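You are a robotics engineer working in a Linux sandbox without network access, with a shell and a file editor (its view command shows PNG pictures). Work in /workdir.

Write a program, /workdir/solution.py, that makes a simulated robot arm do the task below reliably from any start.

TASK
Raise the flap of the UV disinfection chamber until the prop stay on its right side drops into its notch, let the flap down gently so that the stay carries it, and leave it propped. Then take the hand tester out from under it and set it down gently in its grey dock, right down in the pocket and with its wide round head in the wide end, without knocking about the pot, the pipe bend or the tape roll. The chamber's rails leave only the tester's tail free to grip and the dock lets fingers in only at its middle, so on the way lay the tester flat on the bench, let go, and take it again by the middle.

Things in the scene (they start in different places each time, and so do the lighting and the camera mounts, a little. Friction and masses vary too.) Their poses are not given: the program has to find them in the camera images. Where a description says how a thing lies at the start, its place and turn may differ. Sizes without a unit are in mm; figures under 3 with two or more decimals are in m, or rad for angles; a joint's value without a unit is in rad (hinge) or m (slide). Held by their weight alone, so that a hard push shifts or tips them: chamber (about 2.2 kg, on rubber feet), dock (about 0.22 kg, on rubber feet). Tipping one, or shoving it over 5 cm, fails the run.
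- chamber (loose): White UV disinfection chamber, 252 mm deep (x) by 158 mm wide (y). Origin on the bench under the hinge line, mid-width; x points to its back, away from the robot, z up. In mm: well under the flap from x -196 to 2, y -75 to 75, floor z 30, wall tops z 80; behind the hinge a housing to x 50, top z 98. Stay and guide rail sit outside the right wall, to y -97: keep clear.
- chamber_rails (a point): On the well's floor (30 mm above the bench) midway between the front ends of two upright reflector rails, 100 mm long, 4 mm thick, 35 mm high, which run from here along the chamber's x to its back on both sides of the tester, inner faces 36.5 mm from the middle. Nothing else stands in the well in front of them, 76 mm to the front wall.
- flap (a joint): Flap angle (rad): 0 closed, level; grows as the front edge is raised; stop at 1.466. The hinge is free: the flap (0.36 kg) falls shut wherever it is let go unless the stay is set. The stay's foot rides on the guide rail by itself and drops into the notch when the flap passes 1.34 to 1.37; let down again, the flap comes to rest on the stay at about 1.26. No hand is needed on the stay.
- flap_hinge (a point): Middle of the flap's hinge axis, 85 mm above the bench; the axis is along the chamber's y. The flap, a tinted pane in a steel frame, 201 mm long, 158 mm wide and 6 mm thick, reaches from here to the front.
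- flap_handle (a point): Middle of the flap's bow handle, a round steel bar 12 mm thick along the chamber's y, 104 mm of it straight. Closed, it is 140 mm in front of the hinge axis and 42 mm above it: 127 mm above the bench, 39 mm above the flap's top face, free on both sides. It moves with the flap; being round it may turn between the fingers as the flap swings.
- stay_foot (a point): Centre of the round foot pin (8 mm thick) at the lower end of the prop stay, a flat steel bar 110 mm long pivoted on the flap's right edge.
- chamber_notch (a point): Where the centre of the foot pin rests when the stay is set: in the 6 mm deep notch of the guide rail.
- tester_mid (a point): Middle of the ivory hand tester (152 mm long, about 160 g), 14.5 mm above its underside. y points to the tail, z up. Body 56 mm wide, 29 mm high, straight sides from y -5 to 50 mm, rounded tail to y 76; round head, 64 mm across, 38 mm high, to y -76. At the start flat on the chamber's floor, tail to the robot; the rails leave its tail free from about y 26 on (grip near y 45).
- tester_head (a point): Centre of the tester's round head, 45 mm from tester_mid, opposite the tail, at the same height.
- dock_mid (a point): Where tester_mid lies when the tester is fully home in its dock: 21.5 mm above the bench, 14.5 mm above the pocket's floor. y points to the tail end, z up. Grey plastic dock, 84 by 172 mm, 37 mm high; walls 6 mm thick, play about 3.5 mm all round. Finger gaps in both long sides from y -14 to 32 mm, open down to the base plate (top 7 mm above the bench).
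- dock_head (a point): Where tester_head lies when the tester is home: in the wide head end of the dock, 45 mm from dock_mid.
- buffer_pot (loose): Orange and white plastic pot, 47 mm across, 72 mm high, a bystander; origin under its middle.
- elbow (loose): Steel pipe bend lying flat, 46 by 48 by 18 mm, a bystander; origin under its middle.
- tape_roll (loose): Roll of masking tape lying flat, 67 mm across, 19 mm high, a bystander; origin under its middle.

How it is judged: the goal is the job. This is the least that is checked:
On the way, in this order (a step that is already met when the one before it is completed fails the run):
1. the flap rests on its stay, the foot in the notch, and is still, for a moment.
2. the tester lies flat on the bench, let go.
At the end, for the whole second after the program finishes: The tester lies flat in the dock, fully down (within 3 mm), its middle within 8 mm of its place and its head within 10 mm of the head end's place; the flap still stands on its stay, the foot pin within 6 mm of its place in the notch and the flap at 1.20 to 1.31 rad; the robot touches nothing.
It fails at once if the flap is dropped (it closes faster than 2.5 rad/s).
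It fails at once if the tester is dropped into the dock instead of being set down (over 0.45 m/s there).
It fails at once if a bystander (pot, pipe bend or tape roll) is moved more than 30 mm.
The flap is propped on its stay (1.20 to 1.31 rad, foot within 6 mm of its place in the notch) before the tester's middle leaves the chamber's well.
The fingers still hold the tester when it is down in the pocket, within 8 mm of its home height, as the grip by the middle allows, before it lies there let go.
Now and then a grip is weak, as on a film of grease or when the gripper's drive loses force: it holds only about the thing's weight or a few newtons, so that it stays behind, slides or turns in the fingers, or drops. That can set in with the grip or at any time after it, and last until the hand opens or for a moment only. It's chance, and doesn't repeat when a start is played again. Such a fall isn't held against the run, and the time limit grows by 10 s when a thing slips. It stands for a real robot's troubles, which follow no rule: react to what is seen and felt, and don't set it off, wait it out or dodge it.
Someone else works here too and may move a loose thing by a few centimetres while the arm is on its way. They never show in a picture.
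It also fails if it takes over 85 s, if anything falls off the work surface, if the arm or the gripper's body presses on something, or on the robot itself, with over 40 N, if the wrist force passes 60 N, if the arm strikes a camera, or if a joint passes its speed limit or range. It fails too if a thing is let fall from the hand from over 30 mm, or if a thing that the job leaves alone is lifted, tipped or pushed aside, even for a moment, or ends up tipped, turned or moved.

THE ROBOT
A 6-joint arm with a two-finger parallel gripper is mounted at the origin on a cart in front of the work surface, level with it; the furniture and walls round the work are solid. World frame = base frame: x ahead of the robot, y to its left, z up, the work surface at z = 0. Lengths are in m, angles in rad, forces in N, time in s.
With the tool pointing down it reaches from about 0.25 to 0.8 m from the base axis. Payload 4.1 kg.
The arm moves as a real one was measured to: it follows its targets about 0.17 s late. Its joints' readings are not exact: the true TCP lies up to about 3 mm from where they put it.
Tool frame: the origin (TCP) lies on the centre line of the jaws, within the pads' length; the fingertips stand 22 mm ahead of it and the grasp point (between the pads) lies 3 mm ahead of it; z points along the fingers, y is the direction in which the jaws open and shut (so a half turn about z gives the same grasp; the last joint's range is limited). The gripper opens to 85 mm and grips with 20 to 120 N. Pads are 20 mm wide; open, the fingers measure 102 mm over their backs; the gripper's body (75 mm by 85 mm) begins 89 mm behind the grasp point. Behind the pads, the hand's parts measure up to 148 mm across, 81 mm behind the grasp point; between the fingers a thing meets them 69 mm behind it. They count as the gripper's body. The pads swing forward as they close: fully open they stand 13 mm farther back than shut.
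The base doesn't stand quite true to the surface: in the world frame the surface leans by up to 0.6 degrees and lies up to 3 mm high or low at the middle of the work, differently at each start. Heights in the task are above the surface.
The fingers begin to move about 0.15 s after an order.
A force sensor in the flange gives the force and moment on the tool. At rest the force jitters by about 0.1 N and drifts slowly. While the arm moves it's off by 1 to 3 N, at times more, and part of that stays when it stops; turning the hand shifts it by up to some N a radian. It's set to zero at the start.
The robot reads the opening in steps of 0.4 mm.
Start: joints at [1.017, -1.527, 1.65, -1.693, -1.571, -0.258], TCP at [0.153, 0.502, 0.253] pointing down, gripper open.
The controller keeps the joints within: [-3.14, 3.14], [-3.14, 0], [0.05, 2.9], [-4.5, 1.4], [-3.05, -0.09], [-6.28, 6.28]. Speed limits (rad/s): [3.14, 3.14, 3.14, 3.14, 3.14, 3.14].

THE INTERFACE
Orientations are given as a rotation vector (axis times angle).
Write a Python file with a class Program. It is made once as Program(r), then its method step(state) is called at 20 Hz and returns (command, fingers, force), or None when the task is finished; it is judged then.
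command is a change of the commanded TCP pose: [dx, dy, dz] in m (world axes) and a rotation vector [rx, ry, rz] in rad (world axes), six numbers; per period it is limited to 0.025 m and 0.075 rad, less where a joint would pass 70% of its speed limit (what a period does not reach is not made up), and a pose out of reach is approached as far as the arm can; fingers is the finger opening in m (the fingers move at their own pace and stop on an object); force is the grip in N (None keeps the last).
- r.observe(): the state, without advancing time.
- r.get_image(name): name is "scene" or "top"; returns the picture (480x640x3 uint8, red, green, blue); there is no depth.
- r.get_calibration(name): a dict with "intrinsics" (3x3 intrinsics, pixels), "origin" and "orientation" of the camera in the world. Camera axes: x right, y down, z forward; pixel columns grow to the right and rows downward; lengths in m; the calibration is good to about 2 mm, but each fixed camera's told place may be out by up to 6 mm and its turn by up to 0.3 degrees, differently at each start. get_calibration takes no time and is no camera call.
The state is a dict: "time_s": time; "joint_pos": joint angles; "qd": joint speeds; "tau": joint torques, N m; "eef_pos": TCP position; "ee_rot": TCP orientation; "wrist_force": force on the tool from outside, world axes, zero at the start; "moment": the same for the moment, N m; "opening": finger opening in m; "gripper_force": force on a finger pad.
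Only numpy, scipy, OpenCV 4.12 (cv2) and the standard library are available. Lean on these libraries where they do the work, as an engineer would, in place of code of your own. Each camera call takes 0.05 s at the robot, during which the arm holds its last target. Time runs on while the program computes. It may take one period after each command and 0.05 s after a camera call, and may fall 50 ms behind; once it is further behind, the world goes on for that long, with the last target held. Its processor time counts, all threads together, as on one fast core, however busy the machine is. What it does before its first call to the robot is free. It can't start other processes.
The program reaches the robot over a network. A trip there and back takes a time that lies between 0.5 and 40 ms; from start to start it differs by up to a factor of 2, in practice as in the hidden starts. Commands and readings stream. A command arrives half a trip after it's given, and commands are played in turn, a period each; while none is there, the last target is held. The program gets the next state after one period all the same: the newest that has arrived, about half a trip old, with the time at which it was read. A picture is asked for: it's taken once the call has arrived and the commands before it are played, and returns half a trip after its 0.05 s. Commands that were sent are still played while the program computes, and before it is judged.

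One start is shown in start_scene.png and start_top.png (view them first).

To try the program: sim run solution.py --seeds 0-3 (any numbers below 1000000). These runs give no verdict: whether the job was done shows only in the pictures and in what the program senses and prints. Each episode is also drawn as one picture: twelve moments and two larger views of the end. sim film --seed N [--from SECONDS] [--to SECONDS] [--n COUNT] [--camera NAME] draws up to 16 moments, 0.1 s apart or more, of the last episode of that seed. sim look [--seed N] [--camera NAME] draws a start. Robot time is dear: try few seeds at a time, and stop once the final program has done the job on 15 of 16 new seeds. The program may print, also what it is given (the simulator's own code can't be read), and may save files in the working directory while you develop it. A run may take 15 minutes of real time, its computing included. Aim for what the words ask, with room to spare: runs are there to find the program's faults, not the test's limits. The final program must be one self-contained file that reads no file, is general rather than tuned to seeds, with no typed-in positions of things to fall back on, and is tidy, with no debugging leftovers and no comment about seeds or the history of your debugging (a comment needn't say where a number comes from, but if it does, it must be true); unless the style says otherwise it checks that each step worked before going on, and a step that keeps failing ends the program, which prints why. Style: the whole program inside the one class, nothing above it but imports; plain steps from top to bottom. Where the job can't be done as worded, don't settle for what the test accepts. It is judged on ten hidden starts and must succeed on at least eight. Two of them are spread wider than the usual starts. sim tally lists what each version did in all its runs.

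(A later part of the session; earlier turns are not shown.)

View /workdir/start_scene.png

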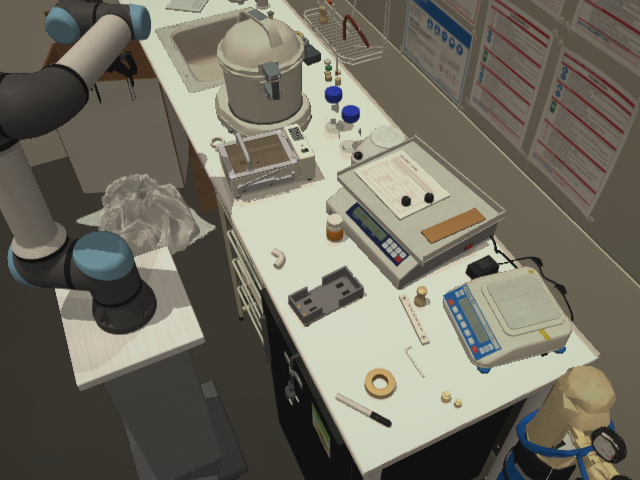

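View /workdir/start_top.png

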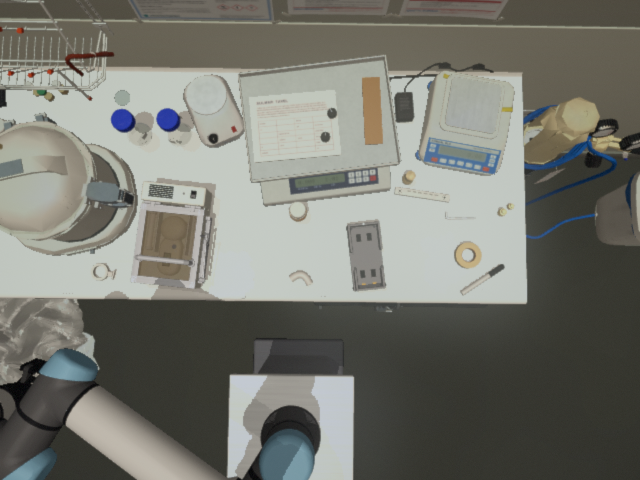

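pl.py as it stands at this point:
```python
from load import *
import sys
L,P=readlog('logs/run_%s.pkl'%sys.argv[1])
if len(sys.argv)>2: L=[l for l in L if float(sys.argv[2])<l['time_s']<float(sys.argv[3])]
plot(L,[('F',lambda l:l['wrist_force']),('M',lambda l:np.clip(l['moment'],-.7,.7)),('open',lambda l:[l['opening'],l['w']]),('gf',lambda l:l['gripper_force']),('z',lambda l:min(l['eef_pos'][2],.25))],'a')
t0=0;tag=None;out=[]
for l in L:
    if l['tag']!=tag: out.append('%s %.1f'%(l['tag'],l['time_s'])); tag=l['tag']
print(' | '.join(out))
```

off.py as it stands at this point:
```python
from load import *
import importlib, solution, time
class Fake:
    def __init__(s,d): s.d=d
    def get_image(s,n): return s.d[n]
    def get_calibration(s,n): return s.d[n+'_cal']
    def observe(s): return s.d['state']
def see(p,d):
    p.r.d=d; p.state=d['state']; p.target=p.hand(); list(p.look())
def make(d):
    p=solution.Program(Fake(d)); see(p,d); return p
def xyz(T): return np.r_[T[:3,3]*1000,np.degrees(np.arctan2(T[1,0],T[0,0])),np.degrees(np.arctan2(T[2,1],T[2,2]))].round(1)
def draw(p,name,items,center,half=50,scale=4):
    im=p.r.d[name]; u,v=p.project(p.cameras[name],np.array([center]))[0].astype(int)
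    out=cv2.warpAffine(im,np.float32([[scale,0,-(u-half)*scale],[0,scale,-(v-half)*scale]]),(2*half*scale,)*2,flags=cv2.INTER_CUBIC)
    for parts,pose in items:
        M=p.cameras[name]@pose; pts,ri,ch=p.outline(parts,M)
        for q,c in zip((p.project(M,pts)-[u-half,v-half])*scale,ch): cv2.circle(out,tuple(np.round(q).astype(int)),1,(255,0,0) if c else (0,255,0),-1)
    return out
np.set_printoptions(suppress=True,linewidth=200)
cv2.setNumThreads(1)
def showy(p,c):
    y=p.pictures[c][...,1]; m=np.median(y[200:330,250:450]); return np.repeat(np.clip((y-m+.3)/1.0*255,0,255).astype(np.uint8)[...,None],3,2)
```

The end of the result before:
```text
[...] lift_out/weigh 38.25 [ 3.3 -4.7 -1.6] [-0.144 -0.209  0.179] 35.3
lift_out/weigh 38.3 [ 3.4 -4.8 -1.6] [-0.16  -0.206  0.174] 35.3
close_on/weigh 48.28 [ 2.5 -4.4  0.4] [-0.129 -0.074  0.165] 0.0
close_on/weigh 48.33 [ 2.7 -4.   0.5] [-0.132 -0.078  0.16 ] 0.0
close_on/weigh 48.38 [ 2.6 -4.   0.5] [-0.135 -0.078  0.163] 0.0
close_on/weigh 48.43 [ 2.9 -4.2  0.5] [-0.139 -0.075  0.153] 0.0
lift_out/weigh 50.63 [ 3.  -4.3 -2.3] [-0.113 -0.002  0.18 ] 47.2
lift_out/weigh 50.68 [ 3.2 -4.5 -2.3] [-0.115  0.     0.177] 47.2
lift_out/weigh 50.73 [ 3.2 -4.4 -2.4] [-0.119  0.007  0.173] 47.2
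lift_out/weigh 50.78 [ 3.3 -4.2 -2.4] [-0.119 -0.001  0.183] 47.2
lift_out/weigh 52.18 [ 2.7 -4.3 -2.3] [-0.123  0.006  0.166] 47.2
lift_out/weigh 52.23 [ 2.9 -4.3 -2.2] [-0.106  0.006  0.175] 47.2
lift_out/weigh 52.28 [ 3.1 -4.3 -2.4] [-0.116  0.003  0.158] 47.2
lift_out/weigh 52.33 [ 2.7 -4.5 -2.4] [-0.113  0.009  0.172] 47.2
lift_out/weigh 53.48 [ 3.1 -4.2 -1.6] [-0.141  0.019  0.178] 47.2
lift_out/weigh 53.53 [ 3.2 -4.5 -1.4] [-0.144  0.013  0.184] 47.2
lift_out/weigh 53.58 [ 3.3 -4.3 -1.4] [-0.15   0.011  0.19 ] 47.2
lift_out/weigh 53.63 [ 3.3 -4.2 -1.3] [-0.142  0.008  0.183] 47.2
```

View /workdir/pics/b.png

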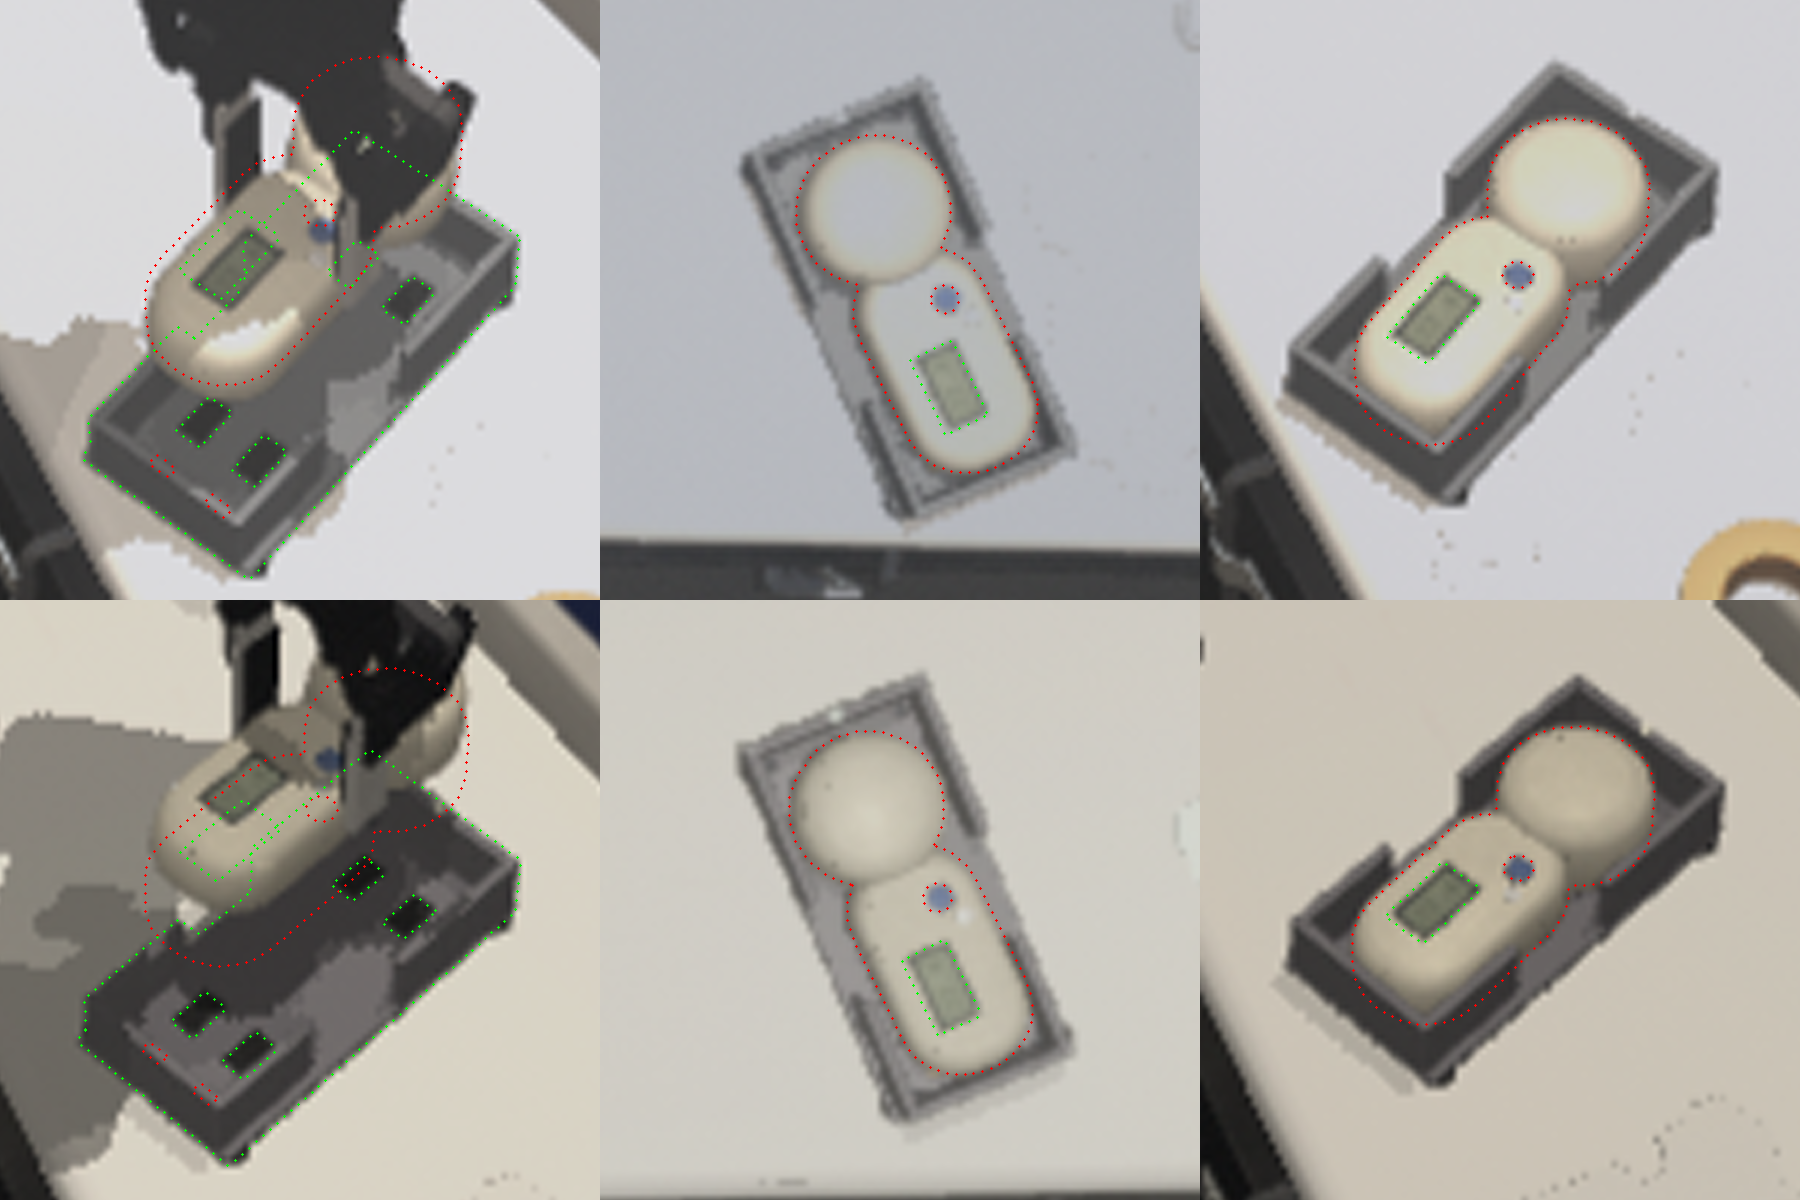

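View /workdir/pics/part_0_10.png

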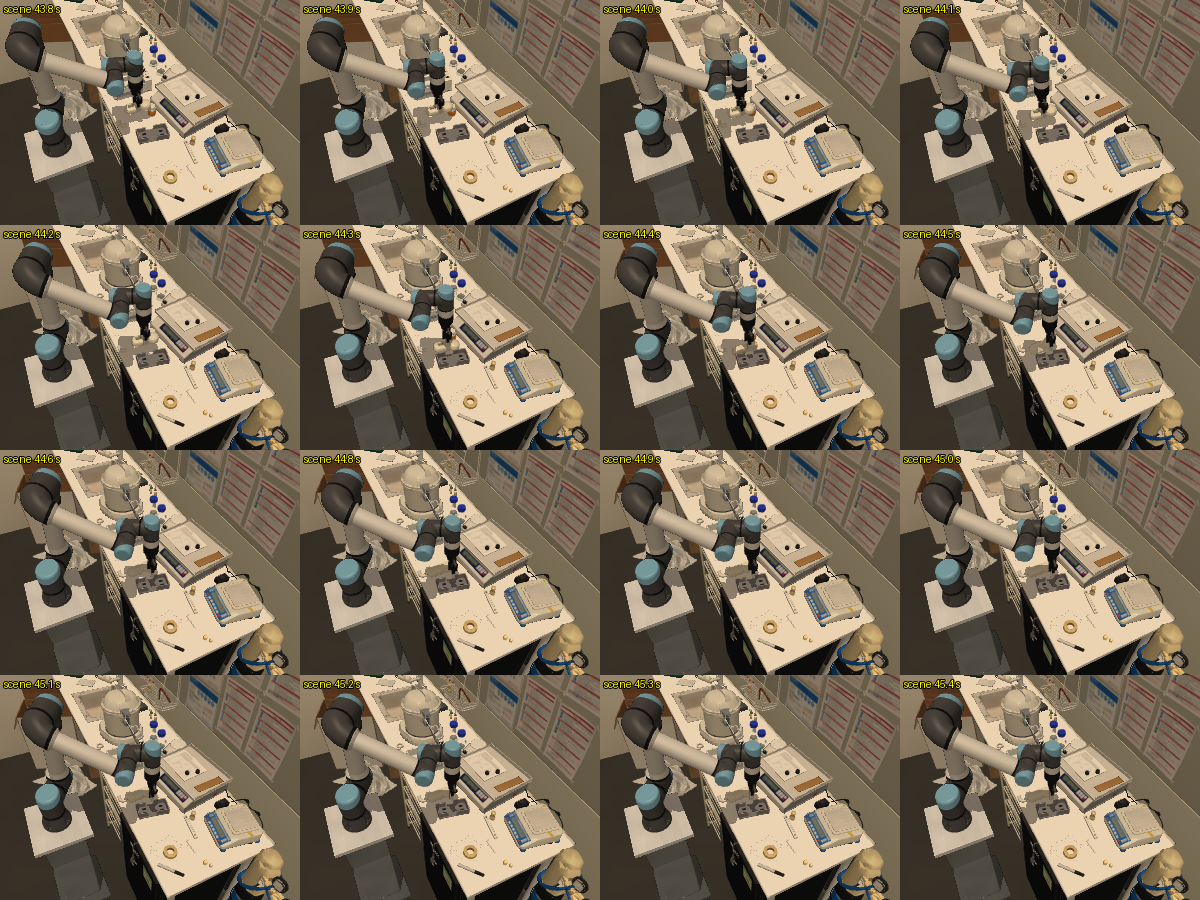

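```bash
cd /workdir; python3 pl.py 0.4075 40 52 >/dev/null; cat > t19.py <<'E'
from off import *
L,P=readlog('logs/run_0.3936.pkl')
for l in L:
    if 36.5<l['time_s']<38.4 or 68<l['time_s']<72.3: print(l['tag'][-12:],round(l['time_s'],2),(l['eef_pos']*1000).round(1),l['wrist_force'].round(1),l['moment'].round(2),round(l['opening'],4),round(l['gripper_force'],1))
L,P=readlog('logs/run_0.3980.pkl'); p=make(P[0]); p.find_chamber_and_dock(); ims=[]
see(p,P[9]); ims=[draw(p,c,[],[.467,-.028,.02],50,7) for c in p.BOTH]; save('b',grid(ims,2))
E
python3 t19.py
```

View /workdir/pics/a.png

View /workdir/pics/b.png

```text
_on/close_on 36.55 [440.2 240.9  58.7] [ 2.8 -4.6  0.2] [-0.14 -0.08  0.17] 0.0618 0.0
_on/close_on 36.6 [440.2 241.   58.8] [ 2.8 -4.5  0.3] [-0.15 -0.08  0.18] 0.0594 0.0
_on/close_on 36.65 [440.2 241.   58.8] [ 2.9 -3.7  0.9] [ 0.16 -0.03  0.19] 0.0582 0.5
_on/close_on 36.7 [440.2 241.   58.8] [ 2.8 -3.9  0.9] [ 0.13 -0.    0.19] 0.057 0.4
_on/close_on 36.75 [440.1 241.   58.8] [ 2.8 -3.8  0.8] [0.12 0.   0.18] 0.0562 0.4
_on/close_on 36.8 [440.2 241.1  58.9] [ 0.5 -4.1  5. ] [0.01 0.6  0.13] 0.0554 5.8
_on/close_on 36.85 [440.2 241.1  59. ] [-1.6 -4.9  9.2] [-0.18  1.25  0.07] 0.0546 14.2
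_on/close_on 36.9 [440.3 241.   59.2] [-2.9 -5.5 12. ] [-0.35  1.64  0.04] 0.0539 23.6
_on/close_on 36.95 [440.3 241.1  59.4] [-4.  -5.6 14.6] [-0.46  1.97  0.02] 0.0531 33.3
_on/close_on 37.0 [440.3 241.1  59.6] [-4.2 -6.  15.9] [-0.53  2.06  0.03] 0.0527 43.2
_on/close_on 37.05 [440.3 241.   59.6] [ 2.5 -5.1  3.9] [-0.22  0.02  0.16] 0.0523 46.6
_on/close_on 37.1 [440.3 241.   59.5] [ 3.3 -4.6  2.4] [-0.18 -0.25  0.1 ] 0.0523 46.4
_on/close_on 37.15 [440.2 240.9  59.6] [ 4.  -4.9  0.2] [-0.16 -0.43  0.17] 0.0523 46.2
_on/close_on 37.2 [440.1 240.9  59.6] [ 3.7 -4.8 -0.6] [-0.15 -0.32  0.18] 0.0523 46.1
_on/close_on 37.25 [440.  240.9  59.6] [ 3.6 -4.8 -0.8] [-0.15 -0.28  0.19] 0.0523 46.1
_on/close_on 37.3 [439.9 240.9  59.6] [ 3.3 -4.9 -1.3] [-0.21 -0.21  0.16] 0.0523 42.0
_on/close_on 37.35 [439.8 240.9  59.6] [ 3.3 -4.9 -1.4] [-0.18 -0.21  0.16] 0.0527 36.3
lift_out 37.4 [439.8 240.9  59.6] [ 3.4 -5.  -1.5] [-0.19 -0.21  0.16] 0.0527 36.3
lift_out 37.45 [439.8 240.9  59.6] [ 3.4 -4.9 -1.4] [-0.19 -0.21  0.16] 0.0527 36.3
lift_out 37.5 [439.9 240.9  59.6] [ 3.3 -5.  -1.4] [-0.19 -0.21  0.16] 0.0527 36.3
lift_out 37.55 [439.8 240.9  59.7] [ 3.1 -5.1 -1.3] [-0.21 -0.19  0.15] 0.0527 36.3
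lift_out 37.6 [439.8 240.9  59.9] [ 3.  -5.  -1.7] [-0.26 -0.14  0.14] 0.0527 36.3
lift_out 37.65 [439.7 240.8  60.4] [ 3.1 -5.1 -1.5] [-0.24 -0.15  0.14] 0.0527 36.2
lift_out 37.7 [439.8 240.9  61.3] [ 3.1 -5.2 -1.5] [-0.24 -0.15  0.15] 0.0527 36.1
lift_out 37.75 [439.7 240.9  62.5] [ 3.3 -5.3 -1.7] [-0.24 -0.18  0.15] 0.0527 36.0
lift_out 37.8 [439.8 240.9  64. ] [ 3.4 -5.2 -1.4] [-0.21 -0.18  0.15] 0.0527 35.9
lift_out 37.85 [439.8 240.9  65.6] [ 3.6 -4.8 -1.4] [-0.2  -0.18  0.16] 0.0527 35.7
lift_out 37.9 [439.8 240.9  66.9] [ 3.4 -5.  -1.4] [-0.2  -0.19  0.16] 0.0527 35.6
lift_out 37.95 [439.8 240.9  67.9] [ 3.  -4.8 -1.1] [-0.2  -0.2   0.15] 0.0527 35.5
lift_out 38.0 [439.8 240.9  68.6] [ 3.4 -4.9 -1.3] [-0.19 -0.19  0.16] 0.0527 35.4
lift_out 38.05 [439.8 240.9  69. ] [ 3.5 -5.  -1.3] [-0.19 -0.19  0.17] 0.0527 35.4
lift_out 38.1 [439.9 240.9  69.3] [ 3.5 -5.  -1.4] [-0.19 -0.19  0.17] 0.0527 35.4
ft_out/weigh 38.15 [439.8 240.9  69.4] [ 3.5 -4.9 -1.5] [-0.17 -0.2   0.17] 0.0527 35.3
ft_out/weigh 38.2 [439.8 240.9  69.5] [ 3.5 -4.8 -1.5] [-0.16 -0.21  0.17] 0.0527 35.3
ft_out/weigh 38.25 [439.8 240.9  69.5] [ 3.3 -4.7 -1.6] [-0.14 -0.21  0.18] 0.0527 35.3
ft_out/weigh 38.3 [439.8 240.9  69.6] [ 3.4 -4.8 -1.6] [-0.16 -0.21  0.17] 0.0527 35.3
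lift_out 38.35 [439.8 240.9  69.6] [ 3.3 -4.9 -1.5] [-0.17 -0.21  0.18] 0.0527 35.3
take 68.02 [ 462.  -120.2   40. ] [ 2.9 -4.9  0.9] [-0.15 -0.08  0.18] 0.0741 0.0
take 68.07 [ 462.  -120.2   37. ] [ 3.  -4.3  0.3] [-0.14 -0.09  0.18] 0.0741 0.0
take 68.12 [ 462.  -120.1   34.4] [ 2.9 -4.2  0.4] [-0.15 -0.09  0.18] 0.0741 0.0
take 68.17 [ 462.  -120.1   32.2] [ 2.7 -4.5  0.2] [-0.15 -0.09  0.18] 0.0741 0.0
take 68.22 [ 461.9 -120.1   30.6] [ 3.2 -5.1  0.1] [-0.14 -0.1   0.19] 0.0741 0.0
take 68.27 [ 461.9 -120.1   29.4] [ 3.1 -4.7  0. ] [-0.14 -0.11  0.19] 0.0741 0.0
take 68.32 [ 461.9 -120.1   28.7] [ 3.  -4.8  0.2] [-0.16 -0.08  0.19] 0.0741 0.0
take 68.37 [ 462.  -120.1   28.3] [ 2.6 -4.8  0.5] [-0.16 -0.08  0.19] 0.0741 0.0
take 68.42 [ 462.  -120.1   28. ] [ 2.8 -4.8  0.4] [-0.16 -0.08  0.19] 0.0741 0.0
ose_on/weigh 68.47 [ 462.  -120.1   27.9] [ 2.6 -4.6  0.4] [-0.15 -0.08  0.18] 0.0741 0.0
ose_on/weigh 68.52 [ 462.  -120.1   27.8] [ 2.8 -4.6  0.2] [-0.14 -0.09  0.18] 0.0741 0.0
ose_on/weigh 68.57 [ 462.  -120.1   27.8] [ 2.9 -4.6  0.1] [-0.14 -0.09  0.18] 0.0741 0.0
ose_on/weigh 68.62 [ 462.  -120.1   27.8] [ 2.9 -4.6  0.3] [-0.15 -0.09  0.19] 0.0741 0.0
_on/close_on 68.67 [ 462.  -120.1   27.7] [ 2.7 -4.8  0.4] [-0.15 -0.1   0.18] 0.0741 0.0
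_on/close_on 68.72 [ 462.  -120.1   27.7] [ 2.7 -4.6  0.3] [-0.14 -0.09  0.18] 0.0741 0.0
_on/close_on 68.77 [ 461.9 -120.1   27.7] [ 2.7 -4.7  0.2] [-0.15 -0.09  0.19] 0.0741 0.0
_on/close_on 68.82 [ 462.  -120.1   27.7] [ 2.5 -4.5  0.4] [-0.15 -0.09  0.18] 0.0741 0.0
_on/close_on 68.87 [ 461.9 -120.1   27.7] [ 2.8 -4.8  0.2] [-0.15 -0.09  0.17] 0.0741 0.0
_on/close_on 68.92 [ 462.  -120.1   27.7] [ 2.7 -4.8  0.1] [-0.15 -0.08  0.18] 0.0717 0.0
_on/close_on 68.97 [ 462.  -120.1   27.7] [ 2.6 -4.7  0.3] [-0.14 -0.08  0.18] 0.0693 0.0
_on/close_on 69.02 [ 462.  -120.1   27.7] [ 2.8 -4.8  0.2] [-0.15 -0.08  0.17] 0.0669 0.0
_on/close_on 69.07 [ 462.  -120.1   27.7] [ 2.8 -4.8  0. ] [-0.14 -0.08  0.18] 0.0642 0.0
_on/close_on 69.12 [ 462.  -120.1   27.7] [ 2.7 -4.8  0.2] [-0.15 -0.08  0.17] 0.0618 0.0
_on/close_on 69.17 [ 462.  -120.1   27.7] [ 2.7 -4.8  0.2] [-0.14 -0.09  0.18] 0.0594 0.0
_on/close_on 69.22 [ 462.  -120.1   27.7] [ 2.6 -4.6  0.5] [-0.14 -0.08  0.18] 0.0582 0.0
_on/close_on 69.27 [ 462.  -120.1   27.7] [ 2.8 -3.3  1.2] [ 0.27 -0.04  0.17] 0.057 0.6
_on/close_on 69.32 [ 462.  -120.    27.7] [ 2.5 -3.3  1.3] [ 0.35 -0.05  0.17] 0.0562 0.8
_on/close_on 69.37 [ 462.  -120.    27.7] [ 2.5 -3.1  1.3] [ 0.37 -0.03  0.17] 0.0554 0.8
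_on/close_on 69.42 [ 462.  -120.    27.8] [ 1.3 -2.6  4.5] [0.51 0.39 0.18] 0.0546 4.5
_on/close_on 69.47 [ 462.  -120.    27.9] [-1.3 -1.  10.4] [0.99 1.2  0.17] 0.0539 13.2
_on/close_on 69.52 [ 462.1 -120.    28.1] [-3.8  0.4 15. ] [1.35 1.87 0.14] 0.0531 22.8
_on/close_on 69.57 [ 462.1 -120.    28.3] [-5.4  1.5 18.6] [1.64 2.38 0.13] 0.0523 32.9
_on/close_on 69.62 [ 462.1 -119.9   28.4] [-5.9  2.2 19.8] [1.74 2.53 0.1 ] 0.0515 43.2
_on/close_on 69.67 [ 462.  -119.9   28.5] [-2.7  0.6 13.7] [1.24 1.57 0.11] 0.0515 44.3
_on/close_on 69.72 [ 462.  -119.8   28.6] [ 0.6 -1.   6.6] [0.77 0.54 0.11] 0.0515 45.4
_on/close_on 69.77 [ 461.9 -119.8   28.7] [ 4.1 -3.6  0.1] [ 0.08 -0.37  0.21] 0.0511 46.5
_on/close_on 69.82 [ 461.7 -119.8   28.8] [ 3.1 -4.6 -1.1] [-0.17 -0.18  0.2 ] 0.0511 46.7
_on/close_on 69.87 [ 461.6 -119.7   28.8] [ 2.9 -4.9 -1.6] [-0.16 -0.14  0.18] 0.0511 46.7
_on/close_on 69.92 [ 461.5 -119.7   28.9] [ 2.8 -4.6 -1.6] [-0.16 -0.11  0.18] 0.0511 46.7
carry 69.97 [ 461.5 -119.7   29. ] [ 2.6 -4.8 -1.8] [-0.16 -0.09  0.18] 0.0511 46.8
carry 70.02 [ 461.4 -119.7   29. ] [ 2.8 -4.7 -1.7] [-0.16 -0.09  0.18] 0.0511 46.8
carry 70.07 [ 461.4 -119.7   29. ] [ 2.8 -4.6 -1.8] [-0.14 -0.08  0.18] 0.0511 46.8
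carry 70.12 [ 461.4 -119.6   29.2] [ 2.8 -4.9 -2. ] [-0.14 -0.05  0.18] 0.0511 46.8
carry 70.17 [ 461.3 -119.6   29.6] [ 2.6 -4.9 -1.9] [-0.15 -0.06  0.18] 0.0511 46.8
carry 70.22 [ 461.3 -119.6   30.5] [ 2.9 -4.8 -2. ] [-0.15 -0.07  0.19] 0.0511 46.8
carry 70.27 [ 461.2 -119.6   32.6] [ 3.2 -4.8 -2.3] [-0.15 -0.08  0.19] 0.0511 46.8
carry 70.32 [ 461.2 -119.6   35.8] [ 2.7 -5.  -2.5] [-0.15 -0.06  0.19] 0.0511 46.8
carry 70.37 [ 461.3 -119.6   40.4] [ 3.7 -4.6 -2.3] [ 0.06 -0.38  0.29] 0.0507 47.2
carry 70.42 [ 461.3 -119.6   46.3] [ 3.5 -5.3 -2.7] [-0.19 -0.24  0.19] 0.0503 50.5
carry 70.47 [ 461.4 -119.7   53.2] [ 3.  -5.8 -3.2] [-0.14 -0.08  0.19] 0.0503 50.5
carry 70.52 [ 461.6 -119.7   61. ] [ 2.9 -5.4 -2.2] [-0.15 -0.07  0.19] 0.0503 50.5
carry 70.57 [ 461.6 -119.9   69.1] [ 2.8 -5.  -2.6] [-0.12 -0.09  0.18] 0.0503 50.5
carry 70.62 [ 461.7 -120.    77.4] [ 2.  -4.9 -2. ] [-0.13 -0.07  0.18] 0.0503 50.5
carry 70.67 [ 461.7 -120.3   85.7] [ 2.7 -4.6 -2. ] [-0.09 -0.09  0.18] 0.0503 50.5
carry 70.72 [ 461.6 -121.2   93.6] [ 2.2 -4.3 -1.7] [-0.05 -0.08  0.17] 0.0503 50.6
carry 70.77 [ 461.4 -122.9  100.6] [ 2.5 -3.5 -1.7] [-0.02 -0.09  0.17] 0.0503 50.6
carry 70.82 [ 461.1 -125.7  106.5] [ 3.3 -4.6 -1.5] [-0.   -0.09  0.17] 0.0503 50.6
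carry 70.87 [ 460.6 -129.9  111.1] [ 2.8 -4.1 -1.6] [-0.01 -0.09  0.18] 0.0503 50.6
carry 70.92 [ 459.8 -135.4  114.4] [ 2.2 -3.6 -1.4] [-0.02 -0.09  0.17] 0.0503 50.6
carry 70.97 [ 459.  -142.   116.6] [ 2.7 -3.9 -1.8] [-0.05 -0.09  0.18] 0.0503 50.6
carry 71.02 [ 458.1 -149.3  117.8] [ 3.2 -3.8 -1.5] [-0.05 -0.08  0.17] 0.0503 50.6
carry 71.07 [ 457.1 -157.2  118.5] [ 2.6 -4.1 -1.7] [-0.1  -0.09  0.16] 0.0503 50.6
carry 71.12 [ 456.1 -165.5  119. ] [ 3.3 -4.4 -1. ] [-0.1  -0.08  0.17] 0.0503 50.6
carry 71.17 [ 455.  -173.9  119.2] [ 3.9 -3.7 -1.3] [-0.09 -0.09  0.16] 0.0503 50.6
carry 71.22 [ 453.9 -182.5  119.4] [ 3.2 -3.7 -1.9] [-0.1  -0.08  0.15] 0.0503 50.6
carry 71.27 [ 452.8 -191.2  119.5] [ 2.5 -3.1 -1.4] [-0.11 -0.07  0.15] 0.0503 50.6
carry 71.32 [ 451.8 -199.8  119.5] [ 3.1 -3.1 -1.5] [-0.11 -0.08  0.15] 0.0503 50.6
carry 71.37 [ 450.7 -208.5  119.6] [ 2.2 -3.5 -2.1] [-0.11 -0.07  0.14] 0.0503 50.6
carry 71.42 [ 449.6 -217.2  119.6] [ 2.2 -3.  -1.8] [-0.1  -0.07  0.14] 0.0503 50.6
carry 71.47 [ 448.5 -225.9  119.6] [ 2.9 -2.8 -3.1] [-0.1  -0.08  0.14] 0.0503 50.6
carry 71.52 [ 447.4 -234.7  119.6] [ 2.7 -1.8 -2.7] [-0.09 -0.09  0.13] 0.0503 50.6
carry 71.57 [ 446.4 -243.3  119.6] [ 2.7 -2.5 -1.7] [-0.13 -0.08  0.14] 0.0503 50.6
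carry 71.62 [ 445.3 -251.6  119.6] [ 2.8 -2.5 -1.8] [-0.14 -0.08  0.12] 0.0503 50.6
carry 71.67 [ 444.3 -259.3  119.6] [ 2.6 -3.  -2.3] [-0.18 -0.05  0.11] 0.0503 50.6
carry 71.72 [ 443.4 -266.   119.6] [ 3.1 -3.5 -2.3] [-0.19 -0.06  0.12] 0.0503 50.6
carry 71.77 [ 442.7 -271.6  119.6] [ 2.6 -3.9 -1.6] [-0.22 -0.05  0.11] 0.0503 50.6
carry 71.82 [ 442.1 -275.7  119.6] [ 2.5 -3.7 -2. ] [-0.21 -0.06  0.12] 0.0503 50.6
carry 71.87 [ 441.7 -278.5  119.5] [ 2.4 -3.4 -2.6] [-0.17 -0.06  0.11] 0.0503 50.6
carry 71.92 [ 441.4 -280.4  119.5] [ 2.4 -3.  -2.2] [-0.16 -0.06  0.12] 0.0503 50.6
carry 71.97 [ 441.3 -281.5  119.6] [ 2.5 -3.1 -2.1] [-0.14 -0.06  0.11] 0.0503 50.6
carry 72.02 [ 441.2 -282.1  119.5] [ 2.4 -2.9 -2.1] [-0.11 -0.07  0.11] 0.0503 50.6
carry 72.07 [ 441.1 -282.5  119.5] [ 2.7 -2.8 -2. ] [-0.1  -0.07  0.12] 0.0503 50.6
carry 72.12 [ 441.1 -282.7  119.6] [ 2.6 -2.8 -2. ] [-0.1  -0.07  0.11] 0.0503 50.6
carry 72.17 [ 441.1 -282.8  119.5] [ 2.6 -2.5 -1.7] [-0.09 -0.07  0.1 ] 0.0503 50.6
er_into_dock 72.22 [ 441.1 -282.8  119.5] [ 2.5 -2.5 -2. ] [-0.09 -0.08  0.11] 0.0503 50.6
```

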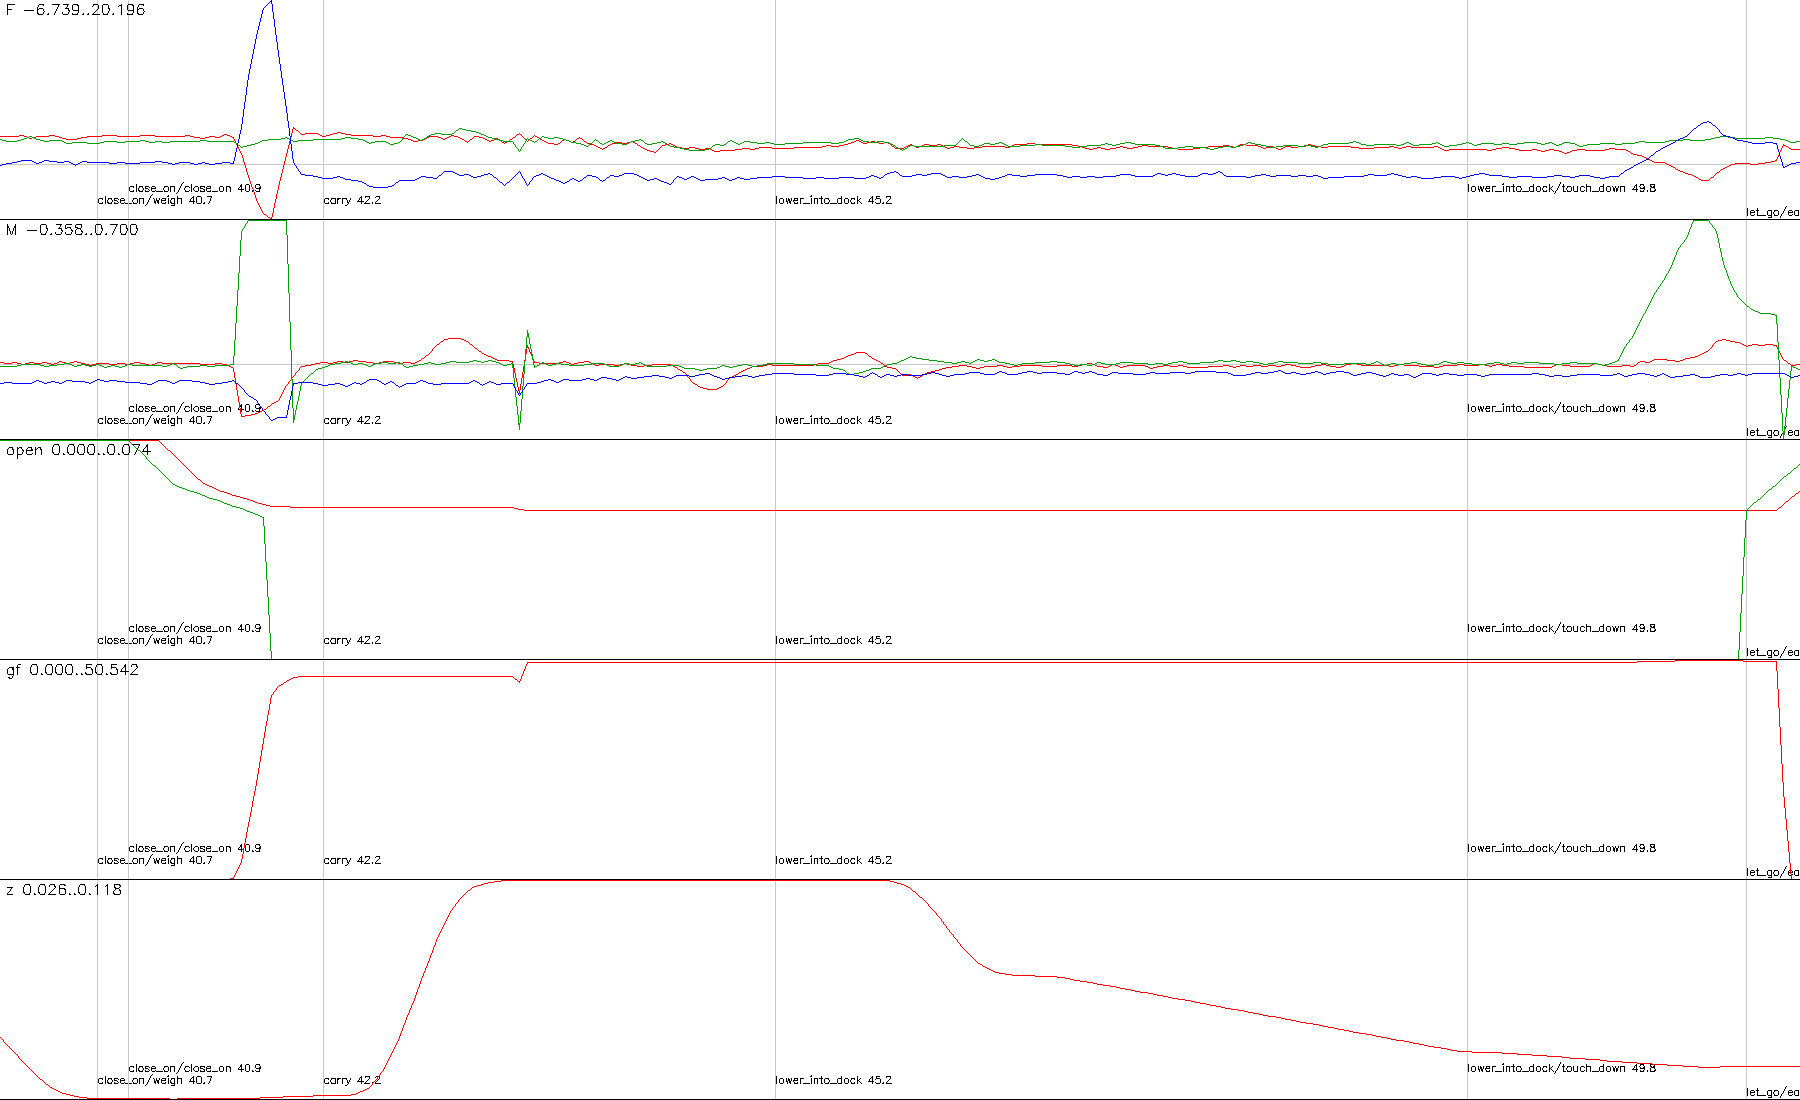

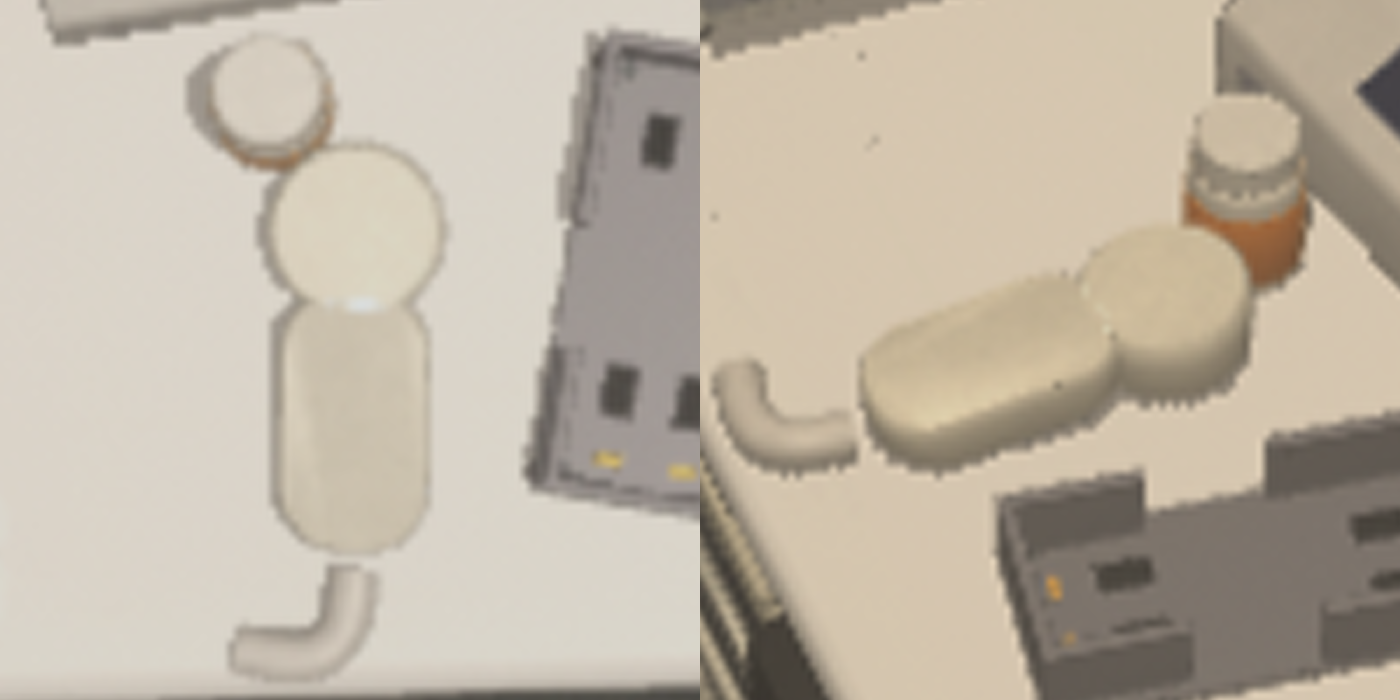

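```bash
cd /workdir; cat > t20.py <<'E'
from off import *
import glob,itertools,sys
for fn in (sorted(glob.glob('logs/run*.pkl')) if len(sys.argv)<2 else ['logs/run_%s.pkl'%k for k in sys.argv[1:]]):
    L,P=readlog(fn); out=[]
    for held,g in itertools.groupby(L,lambda l:l['w']==0 and l['opening']>.03):
        g=list(g)
        if held and len(g)>20:
            g=g[5:]; gf=np.array([l['gripper_force'] for l in g]); w=np.array([l['opening'] for l in g])*1000
            j=[(round(g[i]['time_s']-g[0]['time_s'],1),round(gf[i+1]-gf[i],1)) for i in np.flatnonzero(np.abs(np.diff(gf))>1.2)][:4]
            out.append('z%.0f w %.1f>%.1f gf %.1f>%.1f %s'%(g[0]['eef_pos'][2]*1000,w[0],w[-1],gf[0],gf[-1],[(float(a),float(b)) for a,b in j]))
    print(fn[9:15],' | '.join(out))
E
python3 t20.py
cat > t21.py <<'E'
from off import *
ims=[]
for key in('0.3936','0.4075','0.3710','0.3766'):
    L,P=readlog('logs/run_%s.pkl'%key); p=make(P[0]); p.find_chamber_and_dock(); d=P[-2]; see(p,d); p.error=d['error']; hand=p.shifted(p.hand(),p.error)
    level=p.frame(*hand[:3,3],rz=np.arctan2(hand[1,1],hand[0,1]))
    if level[:3,0]@p.dock[:3,0]<0: level=level@p.frame(rz=np.pi)
    nom=level@p.frame(0,-.007,-.025)
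    s,q=p.find(p.tester_parts,[nom@p.frame(z=.015-k)@p.frame(ry=r)@p.frame(z=-.015) for r in np.arange(-.4,.41,.1) for k in(0,.005)],.003,'y z rx ry rz',('scene',)); r=np.linalg.inv(nom)@s
    print(key,(r@[0,0,.015,1])[:3].round(4),Rot.from_matrix(r[:3,:3]).as_euler('xyz',degrees=True).round(1),q); ims.append(draw(p,'scene',[(p.tester_parts,s)],s[:3,3],40,6))
save('b',grid(ims,4))
E
python3 t21.py
```

View /workdir/pics/b.png

```text
0.3688 z55 w 52.3>52.3 gf 47.0>47.8 [] | z25 w 51.5>51.5 gf 46.9>47.2 []
0.3707 z56 w 52.3>52.3 gf 46.9>47.4 [] | z26 w 51.5>51.1 gf 46.8>50.7 [(11.6, 4.7), (11.7, 3.1), (11.8, 1.3), (11.8, -3.7)] | z26 w 51.5>50.7 gf 46.8>58.2 [(11.4, 5.0), (11.5, 4.1)]
0.3710 z53 w 52.3>52.3 gf 46.8>47.6 [] | z23 w 51.5>51.5 gf 46.9>47.6 []
0.3758 z59 w 51.9>51.9 gf 47.1>47.8 [] | z29 w 51.1>51.1 gf 46.9>47.6 []
0.3766 z57 w 52.3>52.3 gf 46.9>47.5 [] | z26 w 51.1>51.1 gf 46.6>47.2 []
0.3794 z56 w 52.3>37.6 gf 46.9>0.0 [(4.8, -39.1), (4.9, -6.6), (4.9, -1.4)] | z26 w 51.1>51.1 gf 46.6>47.2 []
0.3827 z59 w 52.3>52.3 gf 46.8>47.8 [(9.4, 1.2)] | z27 w 51.1>51.1 gf 46.8>47.2 []
0.3828 z55 w 51.9>51.9 gf 46.8>47.6 [] | z26 w 51.1>51.1 gf 47.0>47.0 []
0.3863 z55 w 51.9>51.9 gf 46.9>47.6 [] | z25 w 51.5>51.5 gf 47.0>47.5 []
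0.3936 z60 w 52.3>55.8 gf 47.0>1.1 [(0.2, -42.8), (0.3, -3.0)] | z60 w 52.3>52.7 gf 42.0>38.5 [(0.0, -5.7)] | z60 w 52.3>52.3 gf 47.0>47.6 [] | z29 w 51.1>50.3 gf 46.7>50.9 [(0.5, 3.4)]
0.3937 z61 w 52.3>49.5 gf 46.7>46.6 [(3.2, -40.5), (3.3, -4.4), (3.4, -1.7), (4.1, 30.1)] | z61 w 52.3>52.3 gf 46.9>47.7 [] | z28 w 51.1>51.1 gf 46.6>47.3 []
0.3980 z60 w 52.3>52.3 gf 46.8>47.2 [] | z29 w 51.1>49.9 gf 46.6>0.0 [(1.8, -41.8), (1.8, -4.6)] | z36 w 51.5>51.5 gf 46.8>46.9 [(6.2, 1.6), (12.1, 1.2), (17.6, 1.2)]
0.3994 z62 w 51.9>51.9 gf 47.1>47.6 [] | z32 w 51.1>51.1 gf 47.0>47.4 []
0.4075 z58 w 52.3>52.3 gf 46.9>47.8 [] | z27 w 51.1>50.3 gf 46.7>50.3 [(1.3, -1.3), (1.4, 4.6)]
0.4094 z59 w 52.3>51.9 gf 46.9>47.6 [] | z30 w 51.1>51.1 gf 46.7>47.4 []
0.4106 z56 w 51.9>51.9 gf 46.8>47.5 [] | z27 w 51.1>51.1 gf 46.6>47.2 []
0.3936 [0.     0.0008 0.0045] [ 4.9 -6.7  1.9] 0.8040540540540541
0.4075 [-0.0041  0.0065  0.0165] [ 5.1 -6.6  2.3] 0.8591549295774648
0.3710 [ 0.005  -0.0107 -0.0067] [ 2.6 -4.6  0.5] 0.7986111111111112
0.3766 [ 0.0028 -0.0031  0.0103] [ 1.  -5.6  0.2] 0.855072463768116
```

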